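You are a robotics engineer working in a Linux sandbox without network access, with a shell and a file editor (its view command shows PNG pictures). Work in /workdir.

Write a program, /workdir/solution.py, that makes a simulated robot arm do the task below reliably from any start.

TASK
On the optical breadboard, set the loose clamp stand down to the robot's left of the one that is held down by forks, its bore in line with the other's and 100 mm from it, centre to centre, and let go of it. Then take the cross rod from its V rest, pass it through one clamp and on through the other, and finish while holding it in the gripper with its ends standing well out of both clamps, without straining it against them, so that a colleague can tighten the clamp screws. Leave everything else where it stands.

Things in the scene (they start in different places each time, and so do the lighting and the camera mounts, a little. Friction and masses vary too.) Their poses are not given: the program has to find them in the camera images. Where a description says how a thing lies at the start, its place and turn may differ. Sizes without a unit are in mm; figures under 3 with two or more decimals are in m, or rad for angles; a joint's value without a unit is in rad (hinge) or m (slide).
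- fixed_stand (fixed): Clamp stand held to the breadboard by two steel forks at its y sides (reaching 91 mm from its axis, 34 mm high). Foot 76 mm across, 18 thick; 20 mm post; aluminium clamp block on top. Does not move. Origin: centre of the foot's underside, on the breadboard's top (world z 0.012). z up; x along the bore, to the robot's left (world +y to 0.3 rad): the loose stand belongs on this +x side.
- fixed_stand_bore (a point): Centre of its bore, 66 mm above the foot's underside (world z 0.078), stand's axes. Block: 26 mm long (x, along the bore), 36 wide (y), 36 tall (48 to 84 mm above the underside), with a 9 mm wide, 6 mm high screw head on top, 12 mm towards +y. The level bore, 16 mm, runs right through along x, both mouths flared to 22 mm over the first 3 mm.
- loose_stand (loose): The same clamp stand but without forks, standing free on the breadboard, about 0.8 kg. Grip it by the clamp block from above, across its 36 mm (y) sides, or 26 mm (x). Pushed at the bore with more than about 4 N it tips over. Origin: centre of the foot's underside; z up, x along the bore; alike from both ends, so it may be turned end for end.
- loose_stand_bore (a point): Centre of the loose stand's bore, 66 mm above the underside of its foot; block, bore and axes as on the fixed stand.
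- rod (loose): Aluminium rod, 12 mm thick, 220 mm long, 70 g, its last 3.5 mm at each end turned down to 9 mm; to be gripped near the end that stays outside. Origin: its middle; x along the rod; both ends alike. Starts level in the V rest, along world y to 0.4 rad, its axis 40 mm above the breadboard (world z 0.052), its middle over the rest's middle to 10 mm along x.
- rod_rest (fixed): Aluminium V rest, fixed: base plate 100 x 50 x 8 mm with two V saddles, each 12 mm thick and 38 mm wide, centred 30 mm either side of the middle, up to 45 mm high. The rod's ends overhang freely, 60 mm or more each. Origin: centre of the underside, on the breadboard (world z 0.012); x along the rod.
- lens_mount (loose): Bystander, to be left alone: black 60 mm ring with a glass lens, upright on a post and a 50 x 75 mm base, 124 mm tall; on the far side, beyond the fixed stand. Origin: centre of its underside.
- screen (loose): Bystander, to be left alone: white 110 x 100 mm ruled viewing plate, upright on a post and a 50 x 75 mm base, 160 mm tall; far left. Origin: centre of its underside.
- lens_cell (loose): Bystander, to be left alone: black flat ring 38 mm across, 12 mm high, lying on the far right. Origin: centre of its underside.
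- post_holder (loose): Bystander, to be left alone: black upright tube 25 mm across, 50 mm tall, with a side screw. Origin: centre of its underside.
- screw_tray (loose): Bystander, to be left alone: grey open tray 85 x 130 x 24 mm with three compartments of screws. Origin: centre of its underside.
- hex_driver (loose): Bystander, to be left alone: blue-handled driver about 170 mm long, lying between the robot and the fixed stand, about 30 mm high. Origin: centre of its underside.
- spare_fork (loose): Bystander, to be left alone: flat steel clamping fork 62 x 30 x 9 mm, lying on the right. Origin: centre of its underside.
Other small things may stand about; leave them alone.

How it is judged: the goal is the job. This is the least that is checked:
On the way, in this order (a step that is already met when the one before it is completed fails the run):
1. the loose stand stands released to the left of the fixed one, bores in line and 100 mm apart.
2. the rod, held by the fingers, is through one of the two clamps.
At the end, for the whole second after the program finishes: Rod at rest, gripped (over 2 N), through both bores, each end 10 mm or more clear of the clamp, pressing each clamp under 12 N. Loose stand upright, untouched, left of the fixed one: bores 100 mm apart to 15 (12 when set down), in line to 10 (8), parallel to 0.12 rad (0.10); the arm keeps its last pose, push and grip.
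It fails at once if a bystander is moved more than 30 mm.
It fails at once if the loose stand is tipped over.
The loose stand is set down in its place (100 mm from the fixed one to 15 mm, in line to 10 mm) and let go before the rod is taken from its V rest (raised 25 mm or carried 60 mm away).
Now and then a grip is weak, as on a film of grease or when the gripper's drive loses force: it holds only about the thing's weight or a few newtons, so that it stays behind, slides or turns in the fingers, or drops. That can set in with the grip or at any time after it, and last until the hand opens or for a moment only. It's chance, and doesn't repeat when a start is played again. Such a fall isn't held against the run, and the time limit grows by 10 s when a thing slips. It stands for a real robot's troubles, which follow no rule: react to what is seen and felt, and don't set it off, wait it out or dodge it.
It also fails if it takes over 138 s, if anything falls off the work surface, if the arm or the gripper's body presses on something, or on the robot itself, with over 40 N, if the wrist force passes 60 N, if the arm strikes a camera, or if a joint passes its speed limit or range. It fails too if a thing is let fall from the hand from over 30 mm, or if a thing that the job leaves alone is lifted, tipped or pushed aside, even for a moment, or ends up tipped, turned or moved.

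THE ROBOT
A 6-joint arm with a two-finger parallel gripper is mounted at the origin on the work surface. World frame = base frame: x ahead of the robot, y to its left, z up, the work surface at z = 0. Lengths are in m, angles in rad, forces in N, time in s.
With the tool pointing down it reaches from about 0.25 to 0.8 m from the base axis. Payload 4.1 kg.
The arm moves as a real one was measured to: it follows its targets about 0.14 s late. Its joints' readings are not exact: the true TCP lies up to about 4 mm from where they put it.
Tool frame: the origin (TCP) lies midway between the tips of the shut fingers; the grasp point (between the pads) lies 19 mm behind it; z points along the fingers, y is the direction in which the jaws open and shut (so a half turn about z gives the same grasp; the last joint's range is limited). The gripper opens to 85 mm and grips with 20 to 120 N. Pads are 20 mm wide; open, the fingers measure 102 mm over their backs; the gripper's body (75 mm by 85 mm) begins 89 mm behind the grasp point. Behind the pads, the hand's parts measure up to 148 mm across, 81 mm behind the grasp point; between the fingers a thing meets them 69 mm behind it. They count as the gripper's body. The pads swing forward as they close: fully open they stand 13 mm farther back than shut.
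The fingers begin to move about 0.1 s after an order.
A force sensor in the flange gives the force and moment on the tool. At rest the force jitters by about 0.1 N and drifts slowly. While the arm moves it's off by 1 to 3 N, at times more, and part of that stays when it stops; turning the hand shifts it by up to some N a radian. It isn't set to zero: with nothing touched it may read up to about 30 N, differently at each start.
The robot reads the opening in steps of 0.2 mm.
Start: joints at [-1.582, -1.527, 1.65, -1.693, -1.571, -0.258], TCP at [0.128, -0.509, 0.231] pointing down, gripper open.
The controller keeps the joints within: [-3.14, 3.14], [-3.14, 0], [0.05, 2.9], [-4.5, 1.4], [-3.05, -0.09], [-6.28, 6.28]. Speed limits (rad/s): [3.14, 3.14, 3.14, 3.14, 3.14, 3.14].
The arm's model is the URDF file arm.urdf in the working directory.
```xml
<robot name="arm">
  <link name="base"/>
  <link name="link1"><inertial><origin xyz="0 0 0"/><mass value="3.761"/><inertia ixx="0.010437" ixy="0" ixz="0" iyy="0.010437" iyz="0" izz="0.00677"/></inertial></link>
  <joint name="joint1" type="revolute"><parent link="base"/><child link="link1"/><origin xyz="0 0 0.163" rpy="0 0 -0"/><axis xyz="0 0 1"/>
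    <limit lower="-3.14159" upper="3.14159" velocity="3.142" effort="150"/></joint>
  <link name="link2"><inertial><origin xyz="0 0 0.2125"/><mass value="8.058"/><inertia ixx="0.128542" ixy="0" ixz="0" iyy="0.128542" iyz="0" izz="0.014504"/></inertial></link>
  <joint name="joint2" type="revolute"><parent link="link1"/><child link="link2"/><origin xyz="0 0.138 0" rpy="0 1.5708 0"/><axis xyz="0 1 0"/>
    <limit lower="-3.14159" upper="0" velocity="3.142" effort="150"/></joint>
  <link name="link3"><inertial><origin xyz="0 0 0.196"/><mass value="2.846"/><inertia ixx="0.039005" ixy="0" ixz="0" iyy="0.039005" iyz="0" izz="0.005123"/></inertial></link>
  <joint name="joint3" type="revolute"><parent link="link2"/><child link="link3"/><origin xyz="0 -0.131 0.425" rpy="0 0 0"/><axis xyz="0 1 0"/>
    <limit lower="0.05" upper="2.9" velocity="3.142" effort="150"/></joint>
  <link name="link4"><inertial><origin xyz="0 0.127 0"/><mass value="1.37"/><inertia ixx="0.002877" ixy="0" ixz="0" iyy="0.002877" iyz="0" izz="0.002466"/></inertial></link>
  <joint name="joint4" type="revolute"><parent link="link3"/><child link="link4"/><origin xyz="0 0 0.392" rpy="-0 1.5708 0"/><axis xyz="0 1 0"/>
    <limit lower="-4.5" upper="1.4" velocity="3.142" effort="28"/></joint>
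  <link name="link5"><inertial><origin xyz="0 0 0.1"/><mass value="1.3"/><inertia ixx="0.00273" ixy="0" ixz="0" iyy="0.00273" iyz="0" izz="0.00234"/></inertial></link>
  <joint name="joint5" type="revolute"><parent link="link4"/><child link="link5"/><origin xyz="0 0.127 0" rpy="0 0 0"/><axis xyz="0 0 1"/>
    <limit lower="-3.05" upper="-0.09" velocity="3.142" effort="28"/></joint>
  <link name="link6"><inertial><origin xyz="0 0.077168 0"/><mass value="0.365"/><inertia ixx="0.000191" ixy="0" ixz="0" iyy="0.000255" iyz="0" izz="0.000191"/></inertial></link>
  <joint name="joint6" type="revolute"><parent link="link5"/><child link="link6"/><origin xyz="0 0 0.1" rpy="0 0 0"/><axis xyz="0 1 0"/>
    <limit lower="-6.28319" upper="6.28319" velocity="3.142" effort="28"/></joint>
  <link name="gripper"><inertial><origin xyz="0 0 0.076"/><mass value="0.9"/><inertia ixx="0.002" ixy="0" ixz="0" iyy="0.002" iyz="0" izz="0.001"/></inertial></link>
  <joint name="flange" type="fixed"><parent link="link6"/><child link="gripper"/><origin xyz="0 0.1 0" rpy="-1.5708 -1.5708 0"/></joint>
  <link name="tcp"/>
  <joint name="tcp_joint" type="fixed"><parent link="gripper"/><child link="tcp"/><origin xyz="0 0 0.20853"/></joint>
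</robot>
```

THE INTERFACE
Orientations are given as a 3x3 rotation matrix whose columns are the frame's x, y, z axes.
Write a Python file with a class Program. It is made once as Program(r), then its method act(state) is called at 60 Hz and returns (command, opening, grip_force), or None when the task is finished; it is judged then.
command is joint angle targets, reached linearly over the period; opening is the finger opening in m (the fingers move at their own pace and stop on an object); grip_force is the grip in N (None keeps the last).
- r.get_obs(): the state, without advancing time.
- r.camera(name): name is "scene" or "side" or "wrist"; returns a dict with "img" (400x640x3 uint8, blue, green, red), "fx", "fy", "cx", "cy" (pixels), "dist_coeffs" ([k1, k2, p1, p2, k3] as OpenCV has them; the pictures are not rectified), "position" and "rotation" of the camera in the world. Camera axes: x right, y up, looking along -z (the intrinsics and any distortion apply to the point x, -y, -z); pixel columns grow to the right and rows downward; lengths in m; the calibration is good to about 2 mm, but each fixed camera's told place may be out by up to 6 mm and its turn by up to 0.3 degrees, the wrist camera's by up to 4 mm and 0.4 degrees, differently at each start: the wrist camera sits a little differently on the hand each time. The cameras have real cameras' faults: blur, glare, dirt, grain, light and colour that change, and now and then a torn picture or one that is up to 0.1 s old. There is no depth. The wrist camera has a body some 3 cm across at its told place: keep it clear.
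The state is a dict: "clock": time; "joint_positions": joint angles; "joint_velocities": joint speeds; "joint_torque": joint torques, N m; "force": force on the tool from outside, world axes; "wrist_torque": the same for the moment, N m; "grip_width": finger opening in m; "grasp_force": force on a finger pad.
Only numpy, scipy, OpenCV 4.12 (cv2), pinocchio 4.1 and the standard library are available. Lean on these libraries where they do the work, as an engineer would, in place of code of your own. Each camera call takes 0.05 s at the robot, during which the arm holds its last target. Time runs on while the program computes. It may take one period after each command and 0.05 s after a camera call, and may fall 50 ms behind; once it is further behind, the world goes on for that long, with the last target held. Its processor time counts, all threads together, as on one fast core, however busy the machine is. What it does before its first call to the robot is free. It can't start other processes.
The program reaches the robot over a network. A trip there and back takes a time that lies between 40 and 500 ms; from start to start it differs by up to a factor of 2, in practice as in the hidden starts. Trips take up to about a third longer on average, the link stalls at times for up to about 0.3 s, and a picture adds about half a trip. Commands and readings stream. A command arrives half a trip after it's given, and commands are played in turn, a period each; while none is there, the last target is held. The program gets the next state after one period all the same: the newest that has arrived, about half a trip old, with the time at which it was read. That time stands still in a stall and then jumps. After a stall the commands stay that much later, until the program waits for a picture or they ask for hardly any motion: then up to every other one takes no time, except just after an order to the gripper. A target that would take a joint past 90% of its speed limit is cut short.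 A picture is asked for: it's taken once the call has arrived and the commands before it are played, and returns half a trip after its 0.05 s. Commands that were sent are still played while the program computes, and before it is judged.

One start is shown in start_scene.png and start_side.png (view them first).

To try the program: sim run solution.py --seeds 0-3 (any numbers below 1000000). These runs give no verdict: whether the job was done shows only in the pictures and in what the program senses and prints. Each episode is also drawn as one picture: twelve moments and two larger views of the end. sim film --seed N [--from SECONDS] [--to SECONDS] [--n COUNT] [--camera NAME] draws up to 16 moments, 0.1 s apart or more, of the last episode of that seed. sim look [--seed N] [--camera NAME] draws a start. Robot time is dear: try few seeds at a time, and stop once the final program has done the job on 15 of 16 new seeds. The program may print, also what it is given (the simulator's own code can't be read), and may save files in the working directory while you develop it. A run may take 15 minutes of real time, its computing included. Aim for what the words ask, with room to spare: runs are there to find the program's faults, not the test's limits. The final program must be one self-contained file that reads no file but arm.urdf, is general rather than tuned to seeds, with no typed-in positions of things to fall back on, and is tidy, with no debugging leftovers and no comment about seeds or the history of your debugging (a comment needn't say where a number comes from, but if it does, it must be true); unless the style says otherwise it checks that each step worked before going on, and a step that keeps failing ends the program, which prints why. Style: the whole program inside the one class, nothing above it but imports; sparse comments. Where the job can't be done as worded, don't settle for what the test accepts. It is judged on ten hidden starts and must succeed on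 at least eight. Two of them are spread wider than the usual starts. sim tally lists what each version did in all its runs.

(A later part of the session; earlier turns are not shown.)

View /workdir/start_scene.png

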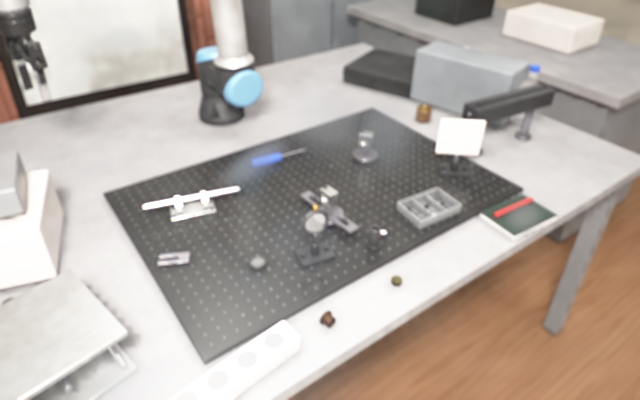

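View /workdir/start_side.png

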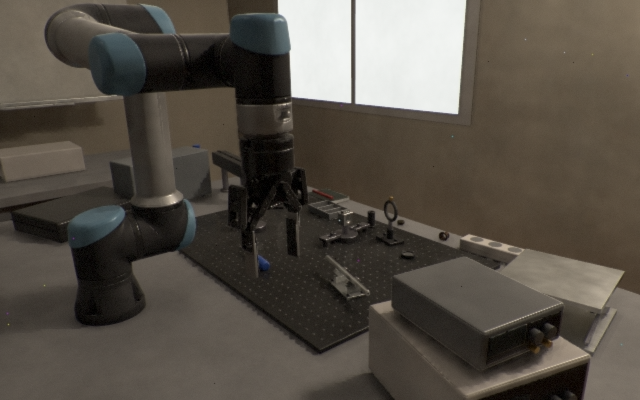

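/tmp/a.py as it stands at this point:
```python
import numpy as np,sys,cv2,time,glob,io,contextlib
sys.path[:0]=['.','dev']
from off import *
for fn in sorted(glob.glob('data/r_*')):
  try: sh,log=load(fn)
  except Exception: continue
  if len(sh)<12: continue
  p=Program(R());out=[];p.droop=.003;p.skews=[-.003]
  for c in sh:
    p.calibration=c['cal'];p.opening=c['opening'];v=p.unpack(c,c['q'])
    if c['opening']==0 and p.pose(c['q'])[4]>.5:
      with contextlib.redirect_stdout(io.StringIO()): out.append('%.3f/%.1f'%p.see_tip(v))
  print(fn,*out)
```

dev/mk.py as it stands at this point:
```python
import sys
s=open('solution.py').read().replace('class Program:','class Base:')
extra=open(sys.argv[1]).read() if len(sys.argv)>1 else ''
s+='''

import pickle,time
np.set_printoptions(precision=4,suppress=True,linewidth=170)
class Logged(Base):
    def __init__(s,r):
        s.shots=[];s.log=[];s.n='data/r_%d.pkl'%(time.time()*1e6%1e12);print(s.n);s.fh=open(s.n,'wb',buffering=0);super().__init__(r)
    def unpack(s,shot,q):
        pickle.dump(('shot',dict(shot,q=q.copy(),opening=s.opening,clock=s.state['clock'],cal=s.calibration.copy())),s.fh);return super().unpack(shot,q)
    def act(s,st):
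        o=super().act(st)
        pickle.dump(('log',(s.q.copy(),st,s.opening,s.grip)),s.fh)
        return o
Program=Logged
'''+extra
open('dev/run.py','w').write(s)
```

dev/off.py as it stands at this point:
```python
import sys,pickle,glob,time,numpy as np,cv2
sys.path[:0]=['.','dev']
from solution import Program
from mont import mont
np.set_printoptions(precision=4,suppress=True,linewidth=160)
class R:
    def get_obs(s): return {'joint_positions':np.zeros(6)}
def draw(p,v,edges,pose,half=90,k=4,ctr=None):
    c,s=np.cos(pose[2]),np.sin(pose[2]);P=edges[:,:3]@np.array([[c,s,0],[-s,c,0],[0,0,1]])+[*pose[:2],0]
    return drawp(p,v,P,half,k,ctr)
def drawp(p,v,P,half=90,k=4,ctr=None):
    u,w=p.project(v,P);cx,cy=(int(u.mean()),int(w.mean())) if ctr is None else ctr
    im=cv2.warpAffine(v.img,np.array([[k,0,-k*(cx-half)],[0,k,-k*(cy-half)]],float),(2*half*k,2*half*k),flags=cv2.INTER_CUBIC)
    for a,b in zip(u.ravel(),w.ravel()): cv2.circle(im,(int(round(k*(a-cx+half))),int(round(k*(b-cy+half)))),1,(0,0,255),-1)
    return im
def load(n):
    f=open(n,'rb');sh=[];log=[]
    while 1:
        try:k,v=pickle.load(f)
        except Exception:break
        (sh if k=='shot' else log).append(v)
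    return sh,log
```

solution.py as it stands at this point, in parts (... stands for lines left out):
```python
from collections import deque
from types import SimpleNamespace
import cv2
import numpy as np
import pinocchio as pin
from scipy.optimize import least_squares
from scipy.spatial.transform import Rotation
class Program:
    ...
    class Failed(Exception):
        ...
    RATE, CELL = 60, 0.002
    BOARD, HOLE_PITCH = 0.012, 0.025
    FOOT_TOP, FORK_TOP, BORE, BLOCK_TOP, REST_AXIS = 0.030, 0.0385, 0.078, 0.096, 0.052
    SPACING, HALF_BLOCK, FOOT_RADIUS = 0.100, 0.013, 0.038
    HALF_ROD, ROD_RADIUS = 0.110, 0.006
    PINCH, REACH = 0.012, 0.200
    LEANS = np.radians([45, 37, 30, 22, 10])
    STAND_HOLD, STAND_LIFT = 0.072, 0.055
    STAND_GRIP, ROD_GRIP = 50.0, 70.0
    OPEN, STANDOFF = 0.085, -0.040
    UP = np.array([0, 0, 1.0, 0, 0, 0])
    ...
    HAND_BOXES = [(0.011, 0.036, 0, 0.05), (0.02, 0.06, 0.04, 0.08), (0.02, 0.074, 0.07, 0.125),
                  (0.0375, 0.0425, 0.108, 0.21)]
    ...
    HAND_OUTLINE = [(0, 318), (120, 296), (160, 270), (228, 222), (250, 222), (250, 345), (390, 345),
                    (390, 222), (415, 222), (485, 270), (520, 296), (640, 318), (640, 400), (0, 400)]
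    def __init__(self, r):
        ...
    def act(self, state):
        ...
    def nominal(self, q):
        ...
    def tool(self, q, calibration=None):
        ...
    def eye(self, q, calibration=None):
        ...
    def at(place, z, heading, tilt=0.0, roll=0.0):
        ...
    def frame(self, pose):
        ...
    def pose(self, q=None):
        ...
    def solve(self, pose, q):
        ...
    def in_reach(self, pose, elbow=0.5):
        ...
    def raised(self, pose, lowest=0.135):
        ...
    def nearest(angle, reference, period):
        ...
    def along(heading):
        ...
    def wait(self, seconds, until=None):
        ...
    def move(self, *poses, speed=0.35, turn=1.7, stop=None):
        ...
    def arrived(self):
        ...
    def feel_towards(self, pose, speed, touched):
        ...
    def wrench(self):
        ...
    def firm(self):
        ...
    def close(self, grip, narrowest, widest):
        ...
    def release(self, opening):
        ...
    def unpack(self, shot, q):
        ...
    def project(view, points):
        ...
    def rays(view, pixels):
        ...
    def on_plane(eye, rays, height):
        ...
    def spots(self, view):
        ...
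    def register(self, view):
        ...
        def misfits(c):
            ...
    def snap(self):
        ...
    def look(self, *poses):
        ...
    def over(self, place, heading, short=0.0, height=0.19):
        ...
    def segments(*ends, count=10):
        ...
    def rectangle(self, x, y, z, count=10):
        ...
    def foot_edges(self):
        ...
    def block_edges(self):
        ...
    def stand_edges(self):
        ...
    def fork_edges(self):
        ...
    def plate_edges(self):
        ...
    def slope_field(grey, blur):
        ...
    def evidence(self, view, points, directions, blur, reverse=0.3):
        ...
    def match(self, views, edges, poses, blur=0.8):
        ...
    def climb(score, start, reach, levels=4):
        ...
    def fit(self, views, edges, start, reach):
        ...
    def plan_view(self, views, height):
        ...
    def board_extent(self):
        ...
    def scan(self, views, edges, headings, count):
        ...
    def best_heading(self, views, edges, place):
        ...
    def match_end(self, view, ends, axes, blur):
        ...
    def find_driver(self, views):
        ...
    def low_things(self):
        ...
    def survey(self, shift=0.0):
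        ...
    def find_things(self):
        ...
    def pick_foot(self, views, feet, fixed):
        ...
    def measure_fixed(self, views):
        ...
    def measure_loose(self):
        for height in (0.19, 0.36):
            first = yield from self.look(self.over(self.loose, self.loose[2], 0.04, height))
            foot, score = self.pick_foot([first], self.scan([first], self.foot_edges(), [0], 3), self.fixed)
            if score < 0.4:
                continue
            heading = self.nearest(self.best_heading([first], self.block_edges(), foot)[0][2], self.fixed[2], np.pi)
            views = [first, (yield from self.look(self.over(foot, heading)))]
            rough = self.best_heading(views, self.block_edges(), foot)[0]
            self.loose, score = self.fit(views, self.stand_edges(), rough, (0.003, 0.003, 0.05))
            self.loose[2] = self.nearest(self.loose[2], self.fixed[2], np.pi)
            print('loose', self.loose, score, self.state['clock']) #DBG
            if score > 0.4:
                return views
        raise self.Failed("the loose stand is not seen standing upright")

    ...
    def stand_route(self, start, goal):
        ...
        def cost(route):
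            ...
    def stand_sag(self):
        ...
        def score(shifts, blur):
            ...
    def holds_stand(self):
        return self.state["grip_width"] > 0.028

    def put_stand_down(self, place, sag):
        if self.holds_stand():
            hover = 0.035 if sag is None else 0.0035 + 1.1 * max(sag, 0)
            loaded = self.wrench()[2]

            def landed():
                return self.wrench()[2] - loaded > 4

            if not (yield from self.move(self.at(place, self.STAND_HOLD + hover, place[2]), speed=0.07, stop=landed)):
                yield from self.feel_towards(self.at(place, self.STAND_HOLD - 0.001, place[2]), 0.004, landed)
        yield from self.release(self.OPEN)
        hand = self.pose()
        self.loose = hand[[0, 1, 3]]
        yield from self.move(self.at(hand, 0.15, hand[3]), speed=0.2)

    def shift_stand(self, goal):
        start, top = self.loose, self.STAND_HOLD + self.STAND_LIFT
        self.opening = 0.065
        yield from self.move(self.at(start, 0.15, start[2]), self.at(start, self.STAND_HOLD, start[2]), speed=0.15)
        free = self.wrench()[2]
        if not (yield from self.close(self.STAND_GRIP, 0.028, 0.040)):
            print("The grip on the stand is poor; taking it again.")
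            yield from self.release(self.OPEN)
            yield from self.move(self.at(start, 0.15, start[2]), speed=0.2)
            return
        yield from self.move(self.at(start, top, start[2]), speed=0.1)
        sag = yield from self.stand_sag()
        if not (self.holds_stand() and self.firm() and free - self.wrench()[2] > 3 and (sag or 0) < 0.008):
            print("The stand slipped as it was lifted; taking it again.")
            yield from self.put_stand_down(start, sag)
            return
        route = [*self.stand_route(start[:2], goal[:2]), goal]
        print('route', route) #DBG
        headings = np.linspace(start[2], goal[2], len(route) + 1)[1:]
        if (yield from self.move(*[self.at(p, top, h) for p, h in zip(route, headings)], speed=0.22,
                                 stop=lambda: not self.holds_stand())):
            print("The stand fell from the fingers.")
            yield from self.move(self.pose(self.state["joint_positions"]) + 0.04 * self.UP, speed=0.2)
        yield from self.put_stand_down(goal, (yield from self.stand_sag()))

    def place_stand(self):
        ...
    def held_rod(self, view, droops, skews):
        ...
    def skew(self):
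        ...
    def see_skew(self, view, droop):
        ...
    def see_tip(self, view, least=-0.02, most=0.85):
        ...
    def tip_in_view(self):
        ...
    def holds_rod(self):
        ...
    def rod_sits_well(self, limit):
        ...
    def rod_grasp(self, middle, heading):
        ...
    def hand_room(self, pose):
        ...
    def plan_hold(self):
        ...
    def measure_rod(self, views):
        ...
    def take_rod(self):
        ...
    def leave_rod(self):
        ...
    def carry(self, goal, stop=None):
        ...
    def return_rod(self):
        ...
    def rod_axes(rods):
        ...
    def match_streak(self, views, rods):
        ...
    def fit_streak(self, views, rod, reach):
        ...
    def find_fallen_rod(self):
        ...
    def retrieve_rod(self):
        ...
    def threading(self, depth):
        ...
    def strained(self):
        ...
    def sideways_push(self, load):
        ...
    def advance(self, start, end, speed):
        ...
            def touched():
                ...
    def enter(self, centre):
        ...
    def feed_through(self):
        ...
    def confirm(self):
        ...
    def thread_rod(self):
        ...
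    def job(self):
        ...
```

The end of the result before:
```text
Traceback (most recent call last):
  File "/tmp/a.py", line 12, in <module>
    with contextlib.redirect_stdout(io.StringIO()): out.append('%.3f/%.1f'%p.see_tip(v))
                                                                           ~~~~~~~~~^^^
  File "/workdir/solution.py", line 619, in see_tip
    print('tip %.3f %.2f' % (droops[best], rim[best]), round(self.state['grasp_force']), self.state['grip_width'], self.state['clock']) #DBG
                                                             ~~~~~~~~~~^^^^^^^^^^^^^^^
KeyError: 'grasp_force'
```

```bash
cd /workdir; sed -i "s/return {'joint_positions':np.zeros(6)}/return {'joint_positions':np.zeros(6),'grasp_force':0,'grip_width':0,'clock':0}/" dev/off.py; python3 /tmp/a.py; wc solution.py
cat > dev/inj.txt <<'E'
class Program(Logged):
    PLAN=PLAN_
    def __init__(s,r):
        super().__init__(r);s.ev=None;s.plan=list(s.PLAN)
    def arm(s,name):
        if s.plan and s.plan[0][0]==name: s.ev=list(s.plan.pop(0)[1:]);print('INJECT',name,s.ev,s.state['clock'])
    def thread_rod(s):
        s.arm('carry');return (yield from super().thread_rod())
    def feed_through(s):
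        s.arm('feed');return (yield from super().feed_through())
    def stand_route(s,a,b):
        s.arm('stand');return super().stand_route(a,b)
    def act(s,st):
        o=super().act(st)
        if o and s.ev:
            s.ev[0]-=1/60
            if o[1]>0 or s.ev[0]<-s.ev[1]: s.ev=None
            elif s.ev[0]<0: o=(o[0],s.ev[2],o[2])
        return o
E
cat > dev/inj.sh <<'E'
sed "s/PLAN_/$2/" dev/inj.txt > /tmp/inj_$1.txt; python3 dev/mk.py /tmp/inj_$1.txt; cp dev/run.py dev/run_$1.py; sim run dev/run_$1.py --seeds $1
E
bash dev/inj.sh 9 "[('stand',0.9,0.5,0.045),('carry',1.3,99,0.0114)]"; bash dev/inj.sh 10 "[('carry',1.6,0.6,0.02)]"
```

```text
data/r_215747011490.pkl -0.002/0.9 0.084/0.8 0.080/0.6 0.080/1.1 0.084/0.9
data/r_215861462979.pkl -0.002/0.9 0.002/1.2 0.002/0.9 0.002/1.1 0.006/0.5 0.098/0.6 0.380/0.6 0.548/0.6 0.800/0.4
data/r_216392277138.pkl 0.002/0.4 0.002/1.2 0.002/1.1 0.054/0.5 0.376/0.1 0.824/0.5
data/r_216535042526.pkl 0.004/1.4 0.006/0.4 0.006/1.2 0.054/0.3 0.490/0.1 0.838/0.1
data/r_216535042547.pkl 0.026/1.1 -0.000/1.1 0.002/0.9 0.002/1.4 0.046/0.7 0.350/0.4 0.848/0.5
data/r_216535149388.pkl 0.004/0.2 0.046/0.6 -0.008/0.6 0.004/0.4 -0.000/0.6 0.006/1.4 0.074/0.3 0.388/0.2 0.820/0.3
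  939  5433 48615 solution.py
seed 9: ran (32.93 s, 0.88 s of it while the program computed)
  peaks (forces smoothed over 0.04 s; joint_speed as a share of its limit): {'wrist_N': 9.4, 'joint_speed': 0.64}
  printed:
    data/r_216889070593.pkl
    survey [ 0.6242 -0.0609  1.725 ] 1.0974512 [0.519  0.3522 0.    ] 0.85043746 [ 0.4237 -0.2699  1.2217] 0.87920755
    fixed [ 0.6256 -0.0607  1.7366] 1.2522246
    loose [0.519  0.3524 0.8661] 1.0251304 17.2667
    sag [(array([-0.0007,  0.0036]), np.float32(0.5945508)), (array([-0.0007,  0.0036]), np.float32(0.5945508)), (array([-0.0014,  0.013 ]), np.float32(0.2169719)), (array([0.001 , 0.0357]), np.float32(0.15125439))] 50.49102000437653
    INJECT stand [0.9, 0.5, 0.045] 21.85
    route [array([0.6091, 0.0379, 1.7366])]
    sag [(array([-0.0048,  0.0042]), np.float32(-0.03865548)), (array([-0.0031,  0.0167]), np.float32(-0.0571656)), (array([-0.0048,  0.0207]), np.float32(-0.033969026)), (array([0.0022, 0.036 ]), np.float32(-0.074250504))] 0.0
    Stopped: the loose stand is not seen standing upright
seed 9 drawn, picture: /workdir/pics/film_16_9.png
1 run
seed 10: ran (103.53 s, 2.5 s of it while the program computed)
  peaks (forces smoothed over 0.04 s; joint_speed as a share of its limit): {'wrist_N': 14.69, 'joint_speed': 0.68}
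  printed:
    data/r_216948631660.pkl
    survey [ 0.5834 -0.0751  1.35  ] 1.3444905 [ 0.5069 -0.1784  0.    ] 1.400216 [0.4281 0.3272 1.4386] 0.67400104
    fixed [ 0.5826 -0.0748  1.3602] 1.2800958
    loose [ 0.5069 -0.1785  0.9109] 1.2903495 14.45
    sag [(array([-0.0007,  0.0021]), np.float32(0.7788799)), (array([-0.001,  0.003]), np.float32(0.7693257)), (array([-0.0015,  0.013 ]), np.float32(0.20113823)), (array([-0.0048,  0.037 ]), np.float32(0.08152972))] 51.10819507179258
    route [(np.float64(0.4450000000000001), np.float64(-0.14483847072260292)), (np.float64(0.4450000000000001), np.float64(0.015161529277397098)), array([0.6035, 0.023 , 1.3602])]
    sag [(array([-0.001 ,  0.0047]), np.float32(0.76568216)), (array([-0.001 ,  0.0047]), np.float32(0.76568216)), (array([-0.0018,  0.013 ]), np.float32(0.37175506)), (array([-0.004,  0.037]), np.float32(0.102874964))] 51.14762769357185
    loose [0.6026 0.023  1.3561] 1.35643 30.875
    error [-0.0008  0.     -0.0041]
    fixed [ 0.5826 -0.0746  1.36  ] 1.2353522
    room [0.4162 0.238  0.052  1.4386 0.7854 0.    ] 0.14776338194364033 0.1494062405458654 0.12309375945413459
    rod [0.4279 0.3271 1.4432] [0.4286 0.3323 0.052 ] 0.9072 -0.3156913
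    room [0.4171 0.2431 0.052  1.4432 0.7854 0.    ] 0.15026288126264115 0.15083779737828426 0.12166220262171573
    tip 0.004 1.01 72 0.00644 40.0333
    INJECT carry [1.6, 0.6, 0.02] 40.0333
    tip 0.832 0.14 0 0.0 43.675
    The rod is neither in the hand nor in its rest; looking for it.
    fallen
    (array([0.4437, 0.0666, 0.018 , 0.9667, 0.    ]), np.float32(0.5647163))
    (array([ 0.2436, -0.1208,  0.018 ,  1.496 ,  0.    ]), np.float32(-0.09489542))
    (array([ 0.6674, -0.4563,  0.018 ,  0.069 ,  0.    ]), np.float32(-0.07543997))
    (array([ 0.2456, -0.0508,  0.018 ,  1.5029,  0.    ]), np.float32(-0.06817984))
    (array([ 0.5974, -0.4563,  0.018 ,  0.    ,  0.    ]), np.float32(-0.088475056))
    (array([ 0.7374, -0.4563,  0.018 ,  0.084 ,  0.    ]), np.float32(-0.058966506))
    (array([ 0.3402, -0.4563,  0.018 , -0.084 ,  0.    ]), np.float32(-0.08472198))
    (array([0.6155, 0.4581, 0.018 , 0.0253, 0.    ]), np.float32(-0.086371996))
    close [0.443  0.065  0.0192 0.9636 0.0093] 0.6705026
    room [0.4165 0.2379 0.052  1.4432 0.7854 0.    ] 0.147315495114541 0.15016984766015742 0.12233015233984257
    rod [0.428  0.3271 1.4414] [0.4282 0.3288 0.052 ] 1.4285119 -0.2537353
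    room [0.4166 0.2396 0.052  1.4414 0.7854 0.    ] 0.14840605967326173 0.1500977811576472 0.1224022188423528
    tip 0.004 1.10 72 0.00644 77.25
    tip 0.004 1.46 72 0.00644 80.85
    tip 0.004 1.45 72 0.00644 83.5
    tip 0.048 0.86 72 0.00644 89.6583
    tip 0.004 1.18 72 0.00644 93.9333
    tip 0.002 1.59 72 0.00644 101.9083
    final [-0.0003 -0.0008  0.    ] 0.8280693 [ 0.1849 -1.0973 -0.0576 -0.0016  0.0015 -0.0178] [-0.003  -0.004  -0.0035] [0. 0. 0.] 0.0 0.7853981633974483
    Done: the rod is held through both clamps.
seed 10 drawn, picture: /workdir/pics/film_17_10.png
1 run
```

```bash
cd /workdir; grep -c "" solution.py; grep "    def " solution.py | awk '{print $2}' | cut -d'(' -f1 | sort | uniq -d; python3 - <<'E'
import sys;sys.path[:0]=['.','dev']
from off import *
sh,log=load('data/r_216889070593.pkl');cv2.imwrite('/tmp/z.png',mont([c['img'] for c in sh[6:]],2))
p=Program(R())
for q,st,o,g in log[::6]:
  if 22.5<st['clock']<26: print('%.2f'%st['clock'],o,p.pose(q)[:3],p.pose(st['joint_positions'])[:3],st['force'].round(1),st['grip_width'],round(st['grasp_force'],1))
E
```

View /tmp/z.png

View /workdir/pics/film_17_10.png

```text
939
22.57 0.0 [0.5473 0.2538 0.1246] [0.5178 0.3553 0.1236] [-14.    0.6 -21. ] 0.034293000000000004 50.5
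22.67 0.0 [0.5533 0.2326 0.1246] [0.5189 0.3514 0.1236] [-14.1   0.9 -21.7] 0.034293000000000004 50.5
22.77 0.0 [0.5593 0.2114 0.1246] [0.5221 0.3404 0.1236] [-14.8   1.3 -20.5] 0.034293000000000004 50.6
22.86 0.0 [0.5653 0.1903 0.1246] [0.5267 0.3246 0.1236] [-15.   -0.9 -19.7] 0.034293000000000004 50.7
22.98 0.0 [0.5713 0.1691 0.1246] [0.5335 0.3011 0.1237] [-14.3   1.9 -23.1] 0.034293000000000004 50.7
23.06 0.0 [0.5773 0.1479 0.1246] [0.5385 0.2836 0.1237] [-14.9  -2.4 -19.7] 0.034293000000000004 50.7
23.17 0.0 [0.5834 0.1268 0.1246] [0.545  0.2608 0.1238] [-17.6  -3.3 -19.3] 0.034293000000000004 50.7
23.26 0.0 [0.5894 0.1056 0.1246] [0.5505 0.2414 0.1238] [-15.4  -2.2 -19.8] 0.034293000000000004 50.7
23.35 0.0 [0.5954 0.0844 0.1246] [0.556  0.222  0.1238] [-16.1  -2.5 -15.2] 0.037835 0.0
23.48 0.0 [0.6012 0.0639 0.1246] [0.5641 0.1957 0.1246] [-15.7  -1.4 -11.8] 0.044919 0.0
23.56 0.0 [0.6056 0.0484 0.1246] [0.5691 0.178  0.1247] [-15.5  -1.   -9.6] 0.044919 0.0
23.66 0.0 [0.6074 0.042  0.1246] [0.5751 0.1569 0.1247] [-15.3  -1.1 -12.3] 0.044919 0.0
23.77 0.0 [0.6077 0.0411 0.1246] [0.5816 0.134  0.1247] [-16.6  -1.3 -12.9] 0.044919 0.0
23.88 0.0 [0.6077 0.0411 0.1246] [0.5881 0.111  0.1247] [-15.   -2.9 -12.5] 0.037835 0.0
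23.96 0.0 [0.6077 0.0411 0.1246] [0.5931 0.0934 0.1246] [-16.4  -3.  -13.7] 0.025277 0.0
24.07 0.0 [0.6077 0.0411 0.1246] [0.5998 0.0696 0.1246] [-15.8  -4.9 -13. ] 0.007889 0.0
24.14 0.0 [0.6077 0.0411 0.1246] [0.603  0.0582 0.1246] [-18.2  -3.8 -12.4] 0.000322 0.0
25.02 0.0 [0.6077 0.0411 0.1246] [0.6077 0.0411 0.1246] [-16.2  -2.8 -11.8] 0.0 0.0
25.09 0.0 [0.6077 0.0411 0.1246] [0.6077 0.0411 0.1246] [-16.   -2.8 -11.7] 0.0 0.0
25.22 0.085 [0.6077 0.0411 0.1246] [0.6077 0.0411 0.1246] [-15.9  -2.7 -12. ] 0.0 0.0
25.29 0.085 [0.6077 0.0411 0.1246] [0.6077 0.0411 0.1246] [-16.1  -2.7 -11.9] 0.0 0.0
25.43 0.085 [0.6077 0.0411 0.1246] [0.6077 0.0411 0.1246] [-16.   -2.8 -11.9] 0.0 0.0
25.52 0.085 [0.6077 0.0411 0.1246] [0.6077 0.0411 0.1246] [-15.9  -2.8 -11.7] 0.0 0.0
25.63 0.085 [0.6077 0.0411 0.1246] [0.6077 0.0411 0.1246] [-16.2  -2.7 -11.8] 0.0 0.0
25.71 0.085 [0.6077 0.0411 0.1246] [0.6077 0.0411 0.1246] [-16.1  -2.6 -11.9] 0.0 0.0
25.83 0.085 [0.6077 0.0411 0.1246] [0.6077 0.0411 0.1246] [-16.2  -2.6 -11.8] 0.0059570000000000005 0.0
25.93 0.085 [0.6077 0.0411 0.1246] [0.6077 0.0411 0.1246] [-16.   -2.8 -11.9] 0.02093 0.0
```

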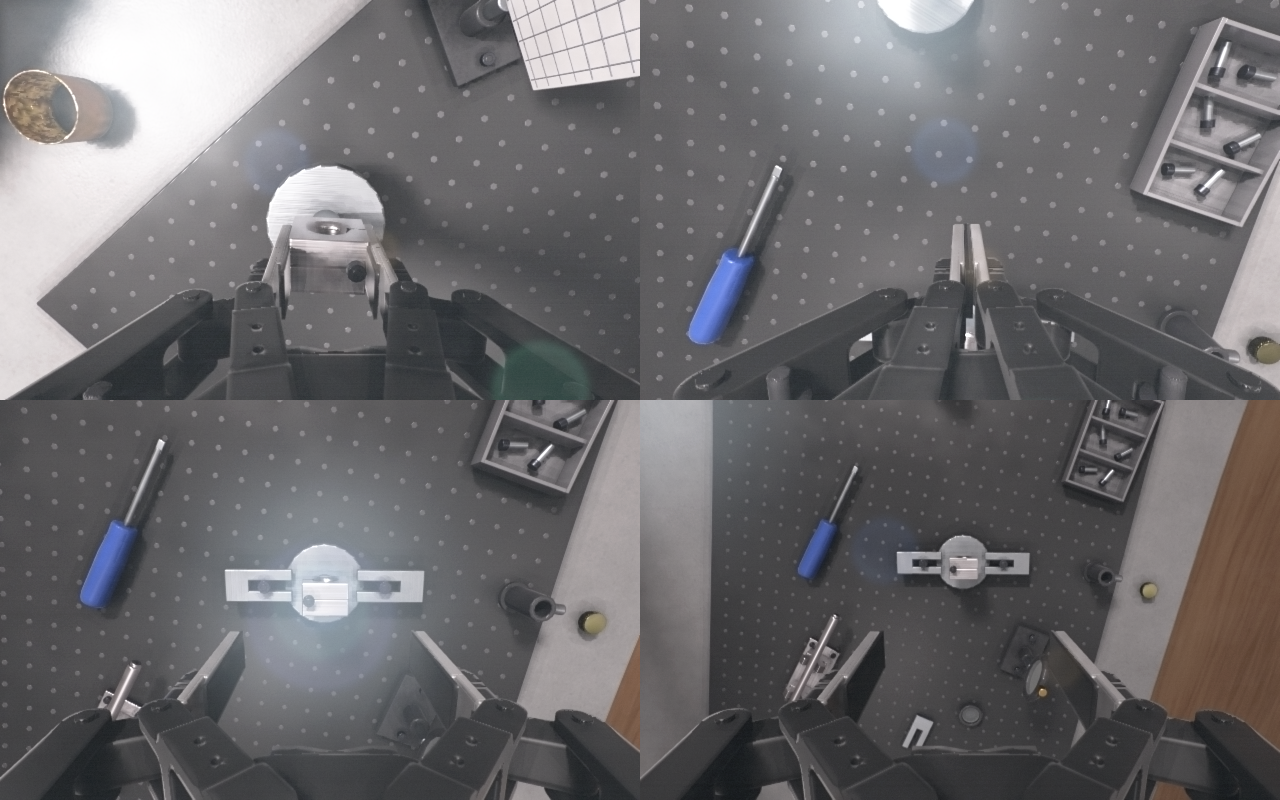

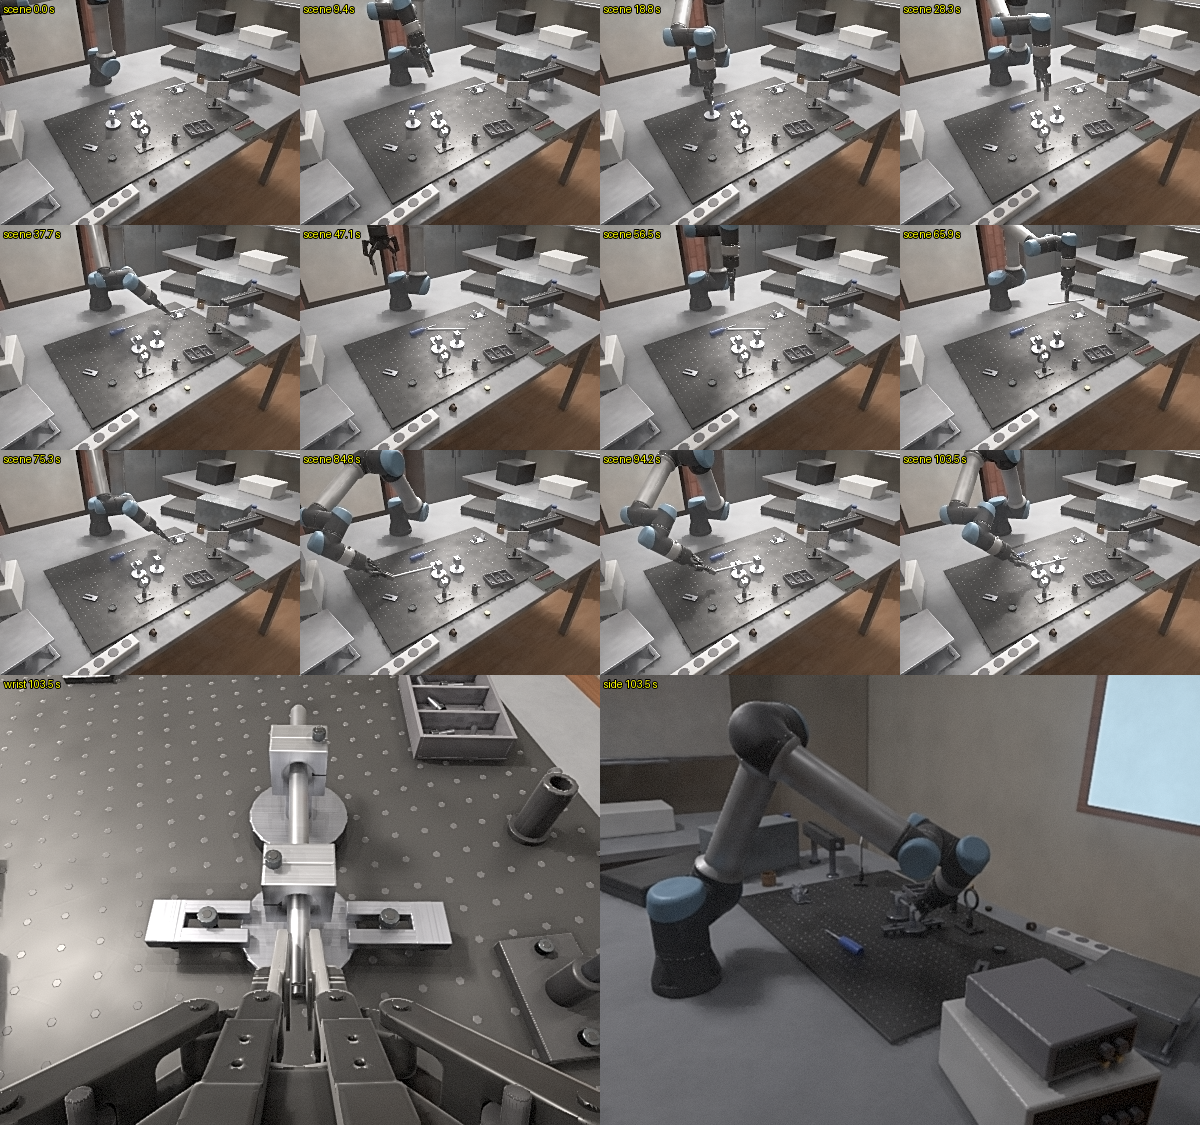

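```bash
cd /workdir; python3 - <<'E'
s=open('solution.py').read()
def rep(a,b):
    global s
    assert a in s,a
    s=s.replace(a,b)
rep('''        for height in (0.19, 0.36):
            first = yield from self.look(self.over(self.loose, self.loose[2], 0.04, height))
''','''        for lost in (False, True):
            if lost:
                views = yield from self.survey()
                self.loose[:2] = self.pick_foot(views, self.scan(views, self.foot_edges(), [0], 3), self.fixed)[0][:2]
            first = yield from self.look(self.over(self.loose, self.loose[2], 0.04))
''')
rep('''        return self.state["grip_width"] > 0.028
''','''        return self.state["grip_width"] > 0.028 and self.state["grasp_force"] > 0.5

    def stand_gone(self):
        """Also notes where the stand was last felt."""
        if self.holds_stand():
            self.loose = self.pose(self.state["joint_positions"])[[0, 1, 3]]
        return not self.holds_stand()
''')
rep('''        if self.holds_stand():
            hover''','''        if not self.stand_gone():
            hover''')
rep('''        self.loose = hand[[0, 1, 3]]
''','')
rep('''speed=0.22,
                                 stop=lambda: not self.holds_stand())):
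            print("The stand fell from the fingers.")
            yield from self.move(self.pose(self.state["joint_positions"]) + 0.04 * self.UP, speed=0.2)
''','''speed=0.22,
                                 stop=self.stand_gone)):
            print("The stand fell from the fingers.")
            goal = self.pose()[[0, 1, 3]]
''')
open('solution.py','w').write(s)
E
bash dev/inj.sh 9 "[('stand',0.9,0.5,0.045),('carry',1.3,99,0.0114)]"; bash dev/inj.sh 11 "[('stand',0.5,0.2,0.0368),('carry',1.3,0.3,0.0120)]"
```

```text
seed 9: ran (123.71 s, 0.64 s of it while the program computed)
  peaks (forces smoothed over 0.04 s; joint_speed as a share of its limit): {'wrist_N': 16.5, 'joint_speed': 0.65}
  printed:
    data/r_217176690811.pkl
    survey [ 0.6242 -0.0609  1.725 ] 1.0974512 [0.519  0.3522 0.    ] 0.85043746 [ 0.4237 -0.2699  1.2217] 0.87920755
    fixed [ 0.6256 -0.0607  1.736 ] 1.2351267
    loose [0.519  0.3523 0.8656] 1.021675 16.85
    sag [(array([-0.0007,  0.0039]), np.float32(0.59450036)), (array([-0.0007,  0.0039]), np.float32(0.59450036)), (array([-0.0014,  0.013 ]), np.float32(0.20656577)), (array([0.0018, 0.0338]), np.float32(0.1474647))] 50.514682423675
    INJECT stand [0.9, 0.5, 0.045] 21.4417
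    route [array([0.6092, 0.0379, 1.736 ])]
    The stand fell from the fingers.
    sag [(array([0.0054, 0.0015]), np.float32(-0.054308366)), (array([0.0032, 0.0037]), np.float32(-0.07538615)), (array([0.004, 0.013]), np.float32(-0.053251855)), (array([0.0012, 0.0237]), np.float32(-0.06352859))] 0.0
    loose [0.5539 0.1926 1.2033] 1.2066934 29.7667
    error [-0.0553  0.1547 -0.5327]
    sag [(array([0.0033, 0.0041]), np.float32(-0.06620101)), (array([0.0033, 0.0041]), np.float32(-0.06620101)), (array([-0.0012,  0.013 ]), np.float32(-0.09718721)), (array([0.0032, 0.025 ]), np.float32(-0.10462827))] 0.0
    The stand slipped as it was lifted; taking it again.
    loose [0.5402 0.1976 1.1893] 1.036466 39.9
    error [-0.069   0.1597 -0.5467]
    sag [(array([-0.0008,  0.0037]), np.float32(0.759793)), (array([-0.0008,  0.0037]), np.float32(0.759793)), (array([-0.0022,  0.0203]), np.float32(0.17608508)), (array([-0.0038,  0.0342]), np.float32(0.13134287))] 51.78844906389713
    route [array([0.6092, 0.0379, 1.736 ])]
    sag [(array([-0.0006,  0.0039]), np.float32(0.7628688)), (array([-0.0004,  0.0036]), np.float32(0.7632491)), (array([-0.0013,  0.013 ]), np.float32(0.26573157)), (array([-0.004 ,  0.0357]), np.float32(0.26056296))] 51.70840211212635
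    loose [0.609  0.0385 1.7503] 1.0450557 56.4083
    error [-0.0002  0.0006  0.0143]
    fixed [ 0.6257 -0.0608  1.7364] 1.2288321
    room [ 0.3929 -0.3545  0.052   1.2217  0.7854  0.    ] 0.3275380440350135 -0.003565989874760443 0.6405659898747604
    room [ 0.4545 -0.1853  0.052   4.3632  0.7854  0.    ] 0.07393523401199174 0.23485790889402022 0.2654482958395248
    rod [ 0.4234 -0.27    1.2247] [ 0.4257 -0.2636  0.052 ] 1.558847 -0.4449798
    room [ 0.3952 -0.3483  0.052   1.2247  0.7854  0.    ] 0.32102160393036666 0.0025060357958381144 0.6344939642041618
    room [ 0.4563 -0.179   0.052   4.3663  0.7854  0.    ] 0.06880885004698394 0.23628546570189338 0.2589578186546249
    tip -0.000 0.42 72 0.00644 66.9417
    INJECT carry [1.3, 99, 0.0114] 66.9417
    tip 0.004 1.01 6 0.011431 71.2917
    The rod has slipped; it goes back to its rest.
    room [ 0.3929 -0.3546  0.052   1.2247  0.7854  0.    ] 0.32759124597253186 -0.003843787060482516 0.6408437870604825
    room [ 0.454  -0.1853  0.052   4.3663  0.7854  0.    ] 0.07426815281489725 0.2339958697346213 0.26530764151094555
    rod [ 0.4235 -0.2698  1.2234] [ 0.4262 -0.2626  0.052 ] 1.6369252 -0.54732394
    room [ 0.3955 -0.3472  0.052   1.2234  0.7854  0.    ] 0.31994312845741696 0.0036779274266009257 0.633322072573399
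    room [ 0.4568 -0.1779  0.052   4.365   0.7854  0.    ] 0.06780851457750908 0.23698142337754993 0.2579673244738526
    tip -0.014 1.42 16 0.010465 88.775
    The rod slipped in its rest; taking it again.
    rod [ 0.4235 -0.2698  1.2234] [ 0.4263 -0.2621  0.052 ] 2.3008747 -0.08445081
    tip 0.002 0.80 72 0.00644 95.6583
    tip -0.000 1.13 72 0.00644 99.975
    tip 0.002 1.07 72 0.00644 101.9333
    tip 0.068 0.24 72 0.00644 108.725
    tip 0.002 0.63 72 0.00644 113.3917
    tip -0.000 1.21 72 0.00644 121.9333
    final [-0.0007 -0.0008  0.    ] 0.9283512 [-0.2476  0.6    -1.1171  0.0201 -0.0084 -0.0013] [-0.0025 -0.001  -0.002 ] [0. 0. 0.] -0.09999999999999999 0.7853981633974483
    Done: the rod is held through both clamps.
seed 9 drawn, picture: /workdir/pics/film_18_9.png
1 run
seed 11: ran (138.57 s, 2.85 s of it while the program computed)
  peaks (forces smoothed over 0.04 s; joint_speed as a share of its limit): {'wrist_N': 34.73, 'joint_speed': 0.7}
  printed:
    data/r_217439135919.pkl
    survey [ 0.4465 -0.1142  1.3   ] 1.7079487 [0.3362 0.3306 0.    ] 0.900366 [ 0.4837 -0.2851  1.5811] 0.7967033
    fixed [ 0.446  -0.1146  1.2887] 1.1814076
    loose [0.3355 0.3312 0.6347] 1.3326795 17.025
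    sag [(array([-0.0006,  0.0064]), np.float32(0.6202082)), (array([-0.0012,  0.009 ]), np.float32(0.6409629)), (array([-0.0008,  0.013 ]), np.float32(0.49265862)), (array([-0.0024,  0.023 ]), np.float32(0.30272135))] 54.0102394670248
    The stand slipped as it was lifted; taking it again.
    loose [0.3351 0.3312 0.6497] 1.3374968 30.9583
    error [-0.1388  0.3497 -0.6391]
    sag [(array([-0.0017,  0.0046]), np.float32(0.7017497)), (array([-0.0017,  0.0046]), np.float32(0.7017497)), (array([-0.0012,  0.0143]), np.float32(0.38129768)), (array([-0.0029,  0.0254]), np.float32(0.21572992))] 50.701331589370966
    INJECT stand [0.5, 0.2, 0.0368] 35.525
    route [array([ 0.4738, -0.0185,  1.2887])]
    The stand fell from the fingers.
    sag [(array([-0.0031, -0.0018]), np.float32(-0.07867632)), (array([-0.001 ,  0.0117]), np.float32(-0.051370736)), (array([0.0028, 0.0218]), np.float32(-0.07155257)), (array([0.0043, 0.0311]), np.float32(-0.065208085))] 0.0
    loose [0.3545 0.2542 0.7798] 1.1836169 43.3833
    error [-0.1193  0.2727 -0.5089]
    sag [(array([-0.0017,  0.0049]), np.float32(0.73405796)), (array([-0.0017,  0.0049]), np.float32(0.73405796)), (array([-0.0005,  0.013 ]), np.float32(0.40902174)), (array([-0.0028,  0.0254]), np.float32(0.17510873))] 50.59744365513325
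    route [array([ 0.4738, -0.0185,  1.2887])]
    sag [(array([-0.0007,  0.0036]), np.float32(0.67871183)), (array([-0.0008,  0.0037]), np.float32(0.6790661)), (array([-0.0012,  0.013 ]), np.float32(0.30604243)), (array([-0.0027,  0.023 ]), np.float32(0.13667108))] 50.61596095561981
    loose [ 0.4729 -0.018   1.2982] 1.1608434 60.5
    error [-0.0009  0.0005  0.0095]
    fixed [ 0.4459 -0.1145  1.2887] 1.1502454
    room [ 0.4846 -0.3751  0.052   1.5811  0.7854  0.    ] 0.22717319099103617 -0.02742324315282898 0.664423243152829
    room [ 0.4827 -0.1951  0.052   4.7227  0.7854  0.    ] 0.0 0.23016614154399515 0.26524132827574187
    room [ 0.4846 -0.3751  0.052   1.5811  0.6458  0.    ] 0.22752725328232723 -0.011103886836369224 0.6481038868363692
    room [ 0.4827 -0.1951  0.052   4.7227  0.6458  0.    ] 0.004049585995212799 0.230334283490188 0.2815606845922016
    room [ 0.4846 -0.3751  0.052   1.5811  0.5236  0.    ] 0.22810806064578737 0.004676604174545941 0.632323395825454
    room [ 0.4827 -0.1951  0.052   4.7227  0.5236  0.    ] 0.01279318688274748 0.23049687338766936 0.2973411756031168
    rod [ 0.4837 -0.2854  1.5803] [ 0.4837 -0.2899  0.052 ] 1.8461772 -0.1415435
    room [ 0.4846 -0.3799  0.052   1.5803  0.7854  0.    ] 0.23194930184273874 -0.03222295123715354 0.6692229512371535
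    room [ 0.4828 -0.1999  0.052   4.7219  0.7854  0.    ] 0.0 0.23035932214194751 0.27003778720621746
    room [ 0.4846 -0.3799  0.052   1.5803  0.6458  0.    ] 0.23230136586999853 -0.01590346208877582 0.6529034620887758
    room [ 0.4828 -0.1999  0.052   4.7219  0.6458  0.    ] 0.004818002120077951 0.23051403553382002 0.2863572763545952
    room [ 0.4846 -0.3799  0.052   1.5803  0.5236  0.    ] 0.23288012795576754 -0.0001228426320538864 0.6371228426320539
    room [ 0.4828 -0.1999  0.052   4.7219  0.5236  0.    ] 0.014686569132965047 0.23066364028797628 0.3021378958113171
    tip 0.166 0.00 71 0.006118 71.2
    INJECT carry [1.3, 0.3, 0.012] 71.2
    tip 0.846 0.16 0 0.0 74.6917
    The rod is neither in the hand nor in its rest; looking for it.
    fallen
    (array([ 0.6645, -0.4654,  0.018 ,  0.084 ,  0.    ]), np.float32(-0.07056461))
    (array([ 0.3965, -0.4654,  0.018 , -0.054 ,  0.    ]), np.float32(-0.08672156))
    (array([ 0.6225,  0.451 ,  0.018 , -0.054 ,  0.    ]), np.float32(-0.094771504))
    (array([ 0.3245, -0.4654,  0.018 , -0.084 ,  0.    ]), np.float32(-0.07130047))
    (array([ 0.2418, -0.272 ,  0.018 ,  1.634 ,  0.    ]), np.float32(-0.07529814))
    (array([0.462, 0.451, 0.018, 0.024, 0.   ]), np.float32(-0.11194632))
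    (array([0.3345, 0.451 , 0.018 , 0.084 , 0.    ]), np.float32(-0.07954856))
    (array([ 0.3254, -0.0117,  0.018 ,  1.2464,  0.    ]), np.float32(0.18993907))
    close [ 0.3251 -0.0222  0.0299  1.2569 -0.0714] 0.3820732
    room [ 0.4845 -0.3754  0.052   1.5803  0.7854  0.    ] 0.22745253630860604 -0.027723153444039215 0.6647231534440392
    room [ 0.4828 -0.1954  0.052   4.7219  0.7854  0.    ] 0.0 0.2303166627809232 0.26553798941310314
    room [ 0.4845 -0.3754  0.052   1.5803  0.6458  0.    ] 0.22780647942330404 -0.011403664295661496 0.6484036642956614
    room [ 0.4828 -0.1954  0.052   4.7219  0.6458  0.    ] 0.004272844932251007 0.2304713761727957 0.28185747856148086
    room [ 0.4845 -0.3754  0.052   1.5803  0.5236  0.    ] 0.22838716482291102 0.004376955161060438 0.6326230448389396
    room [ 0.4828 -0.1954  0.052   4.7219  0.5236  0.    ] 0.013035284696662045 0.23062098092695196 0.2976380980182028
    rod [ 0.4836 -0.2855  1.5801] [ 0.4838 -0.3085  0.052 ] 0.25894958 0.24512047
    room [ 0.4847 -0.3985  0.052   1.5801  0.7854  0.    ] 0.2505365271283855 -0.050825264394888235 0.6878252643948882
    room [ 0.483  -0.2185  0.052   4.7217  0.7854  0.    ] 0.0 0.23051777522655784 0.2886395851160415
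    room [ 0.4847 -0.3985  0.052   1.5801  0.6458  0.    ] 0.25088153726927137 -0.03450575418214382 0.6715057541821439
    room [ 0.483  -0.2185  0.052   4.7217  0.6458  0.    ] 0.00918296218536592 0.23067025051561355 0.30495909532878596
    The rod slipped in its rest; taking it again.
    rod [ 0.4836 -0.2855  1.5801] [ 0.4835 -0.2775  0.052 ] 0.8484667 0.48713616
    The rod slipped in its rest; taking it again.
    rod [ 0.4836 -0.2855  1.5801] [ 0.4837 -0.293   0.052 ] 0.47397387 0.24847302
    The rod slipped in its rest; taking it again.
    rod [ 0.4836 -0.2855  1.5801] [ 0.4834 -0.262   0.052 ] 0.90781385 0.5739515
    The rod slipped in its rest; taking it again.
    rod [ 0.4836 -0.2855  1.5801] [ 0.4837 -0.2902  0.052 ] 0.5081146 0.2704729
    The rod slipped in its rest; taking it again.
    rod [ 0.4836 -0.2855  1.5801] [ 0.4834 -0.2592  0.052 ] 0.77468026 0.5355087
    Stopped: the rod keeps slipping
seed 11 drawn, picture: /workdir/pics/film_19_11.png
1 run
```

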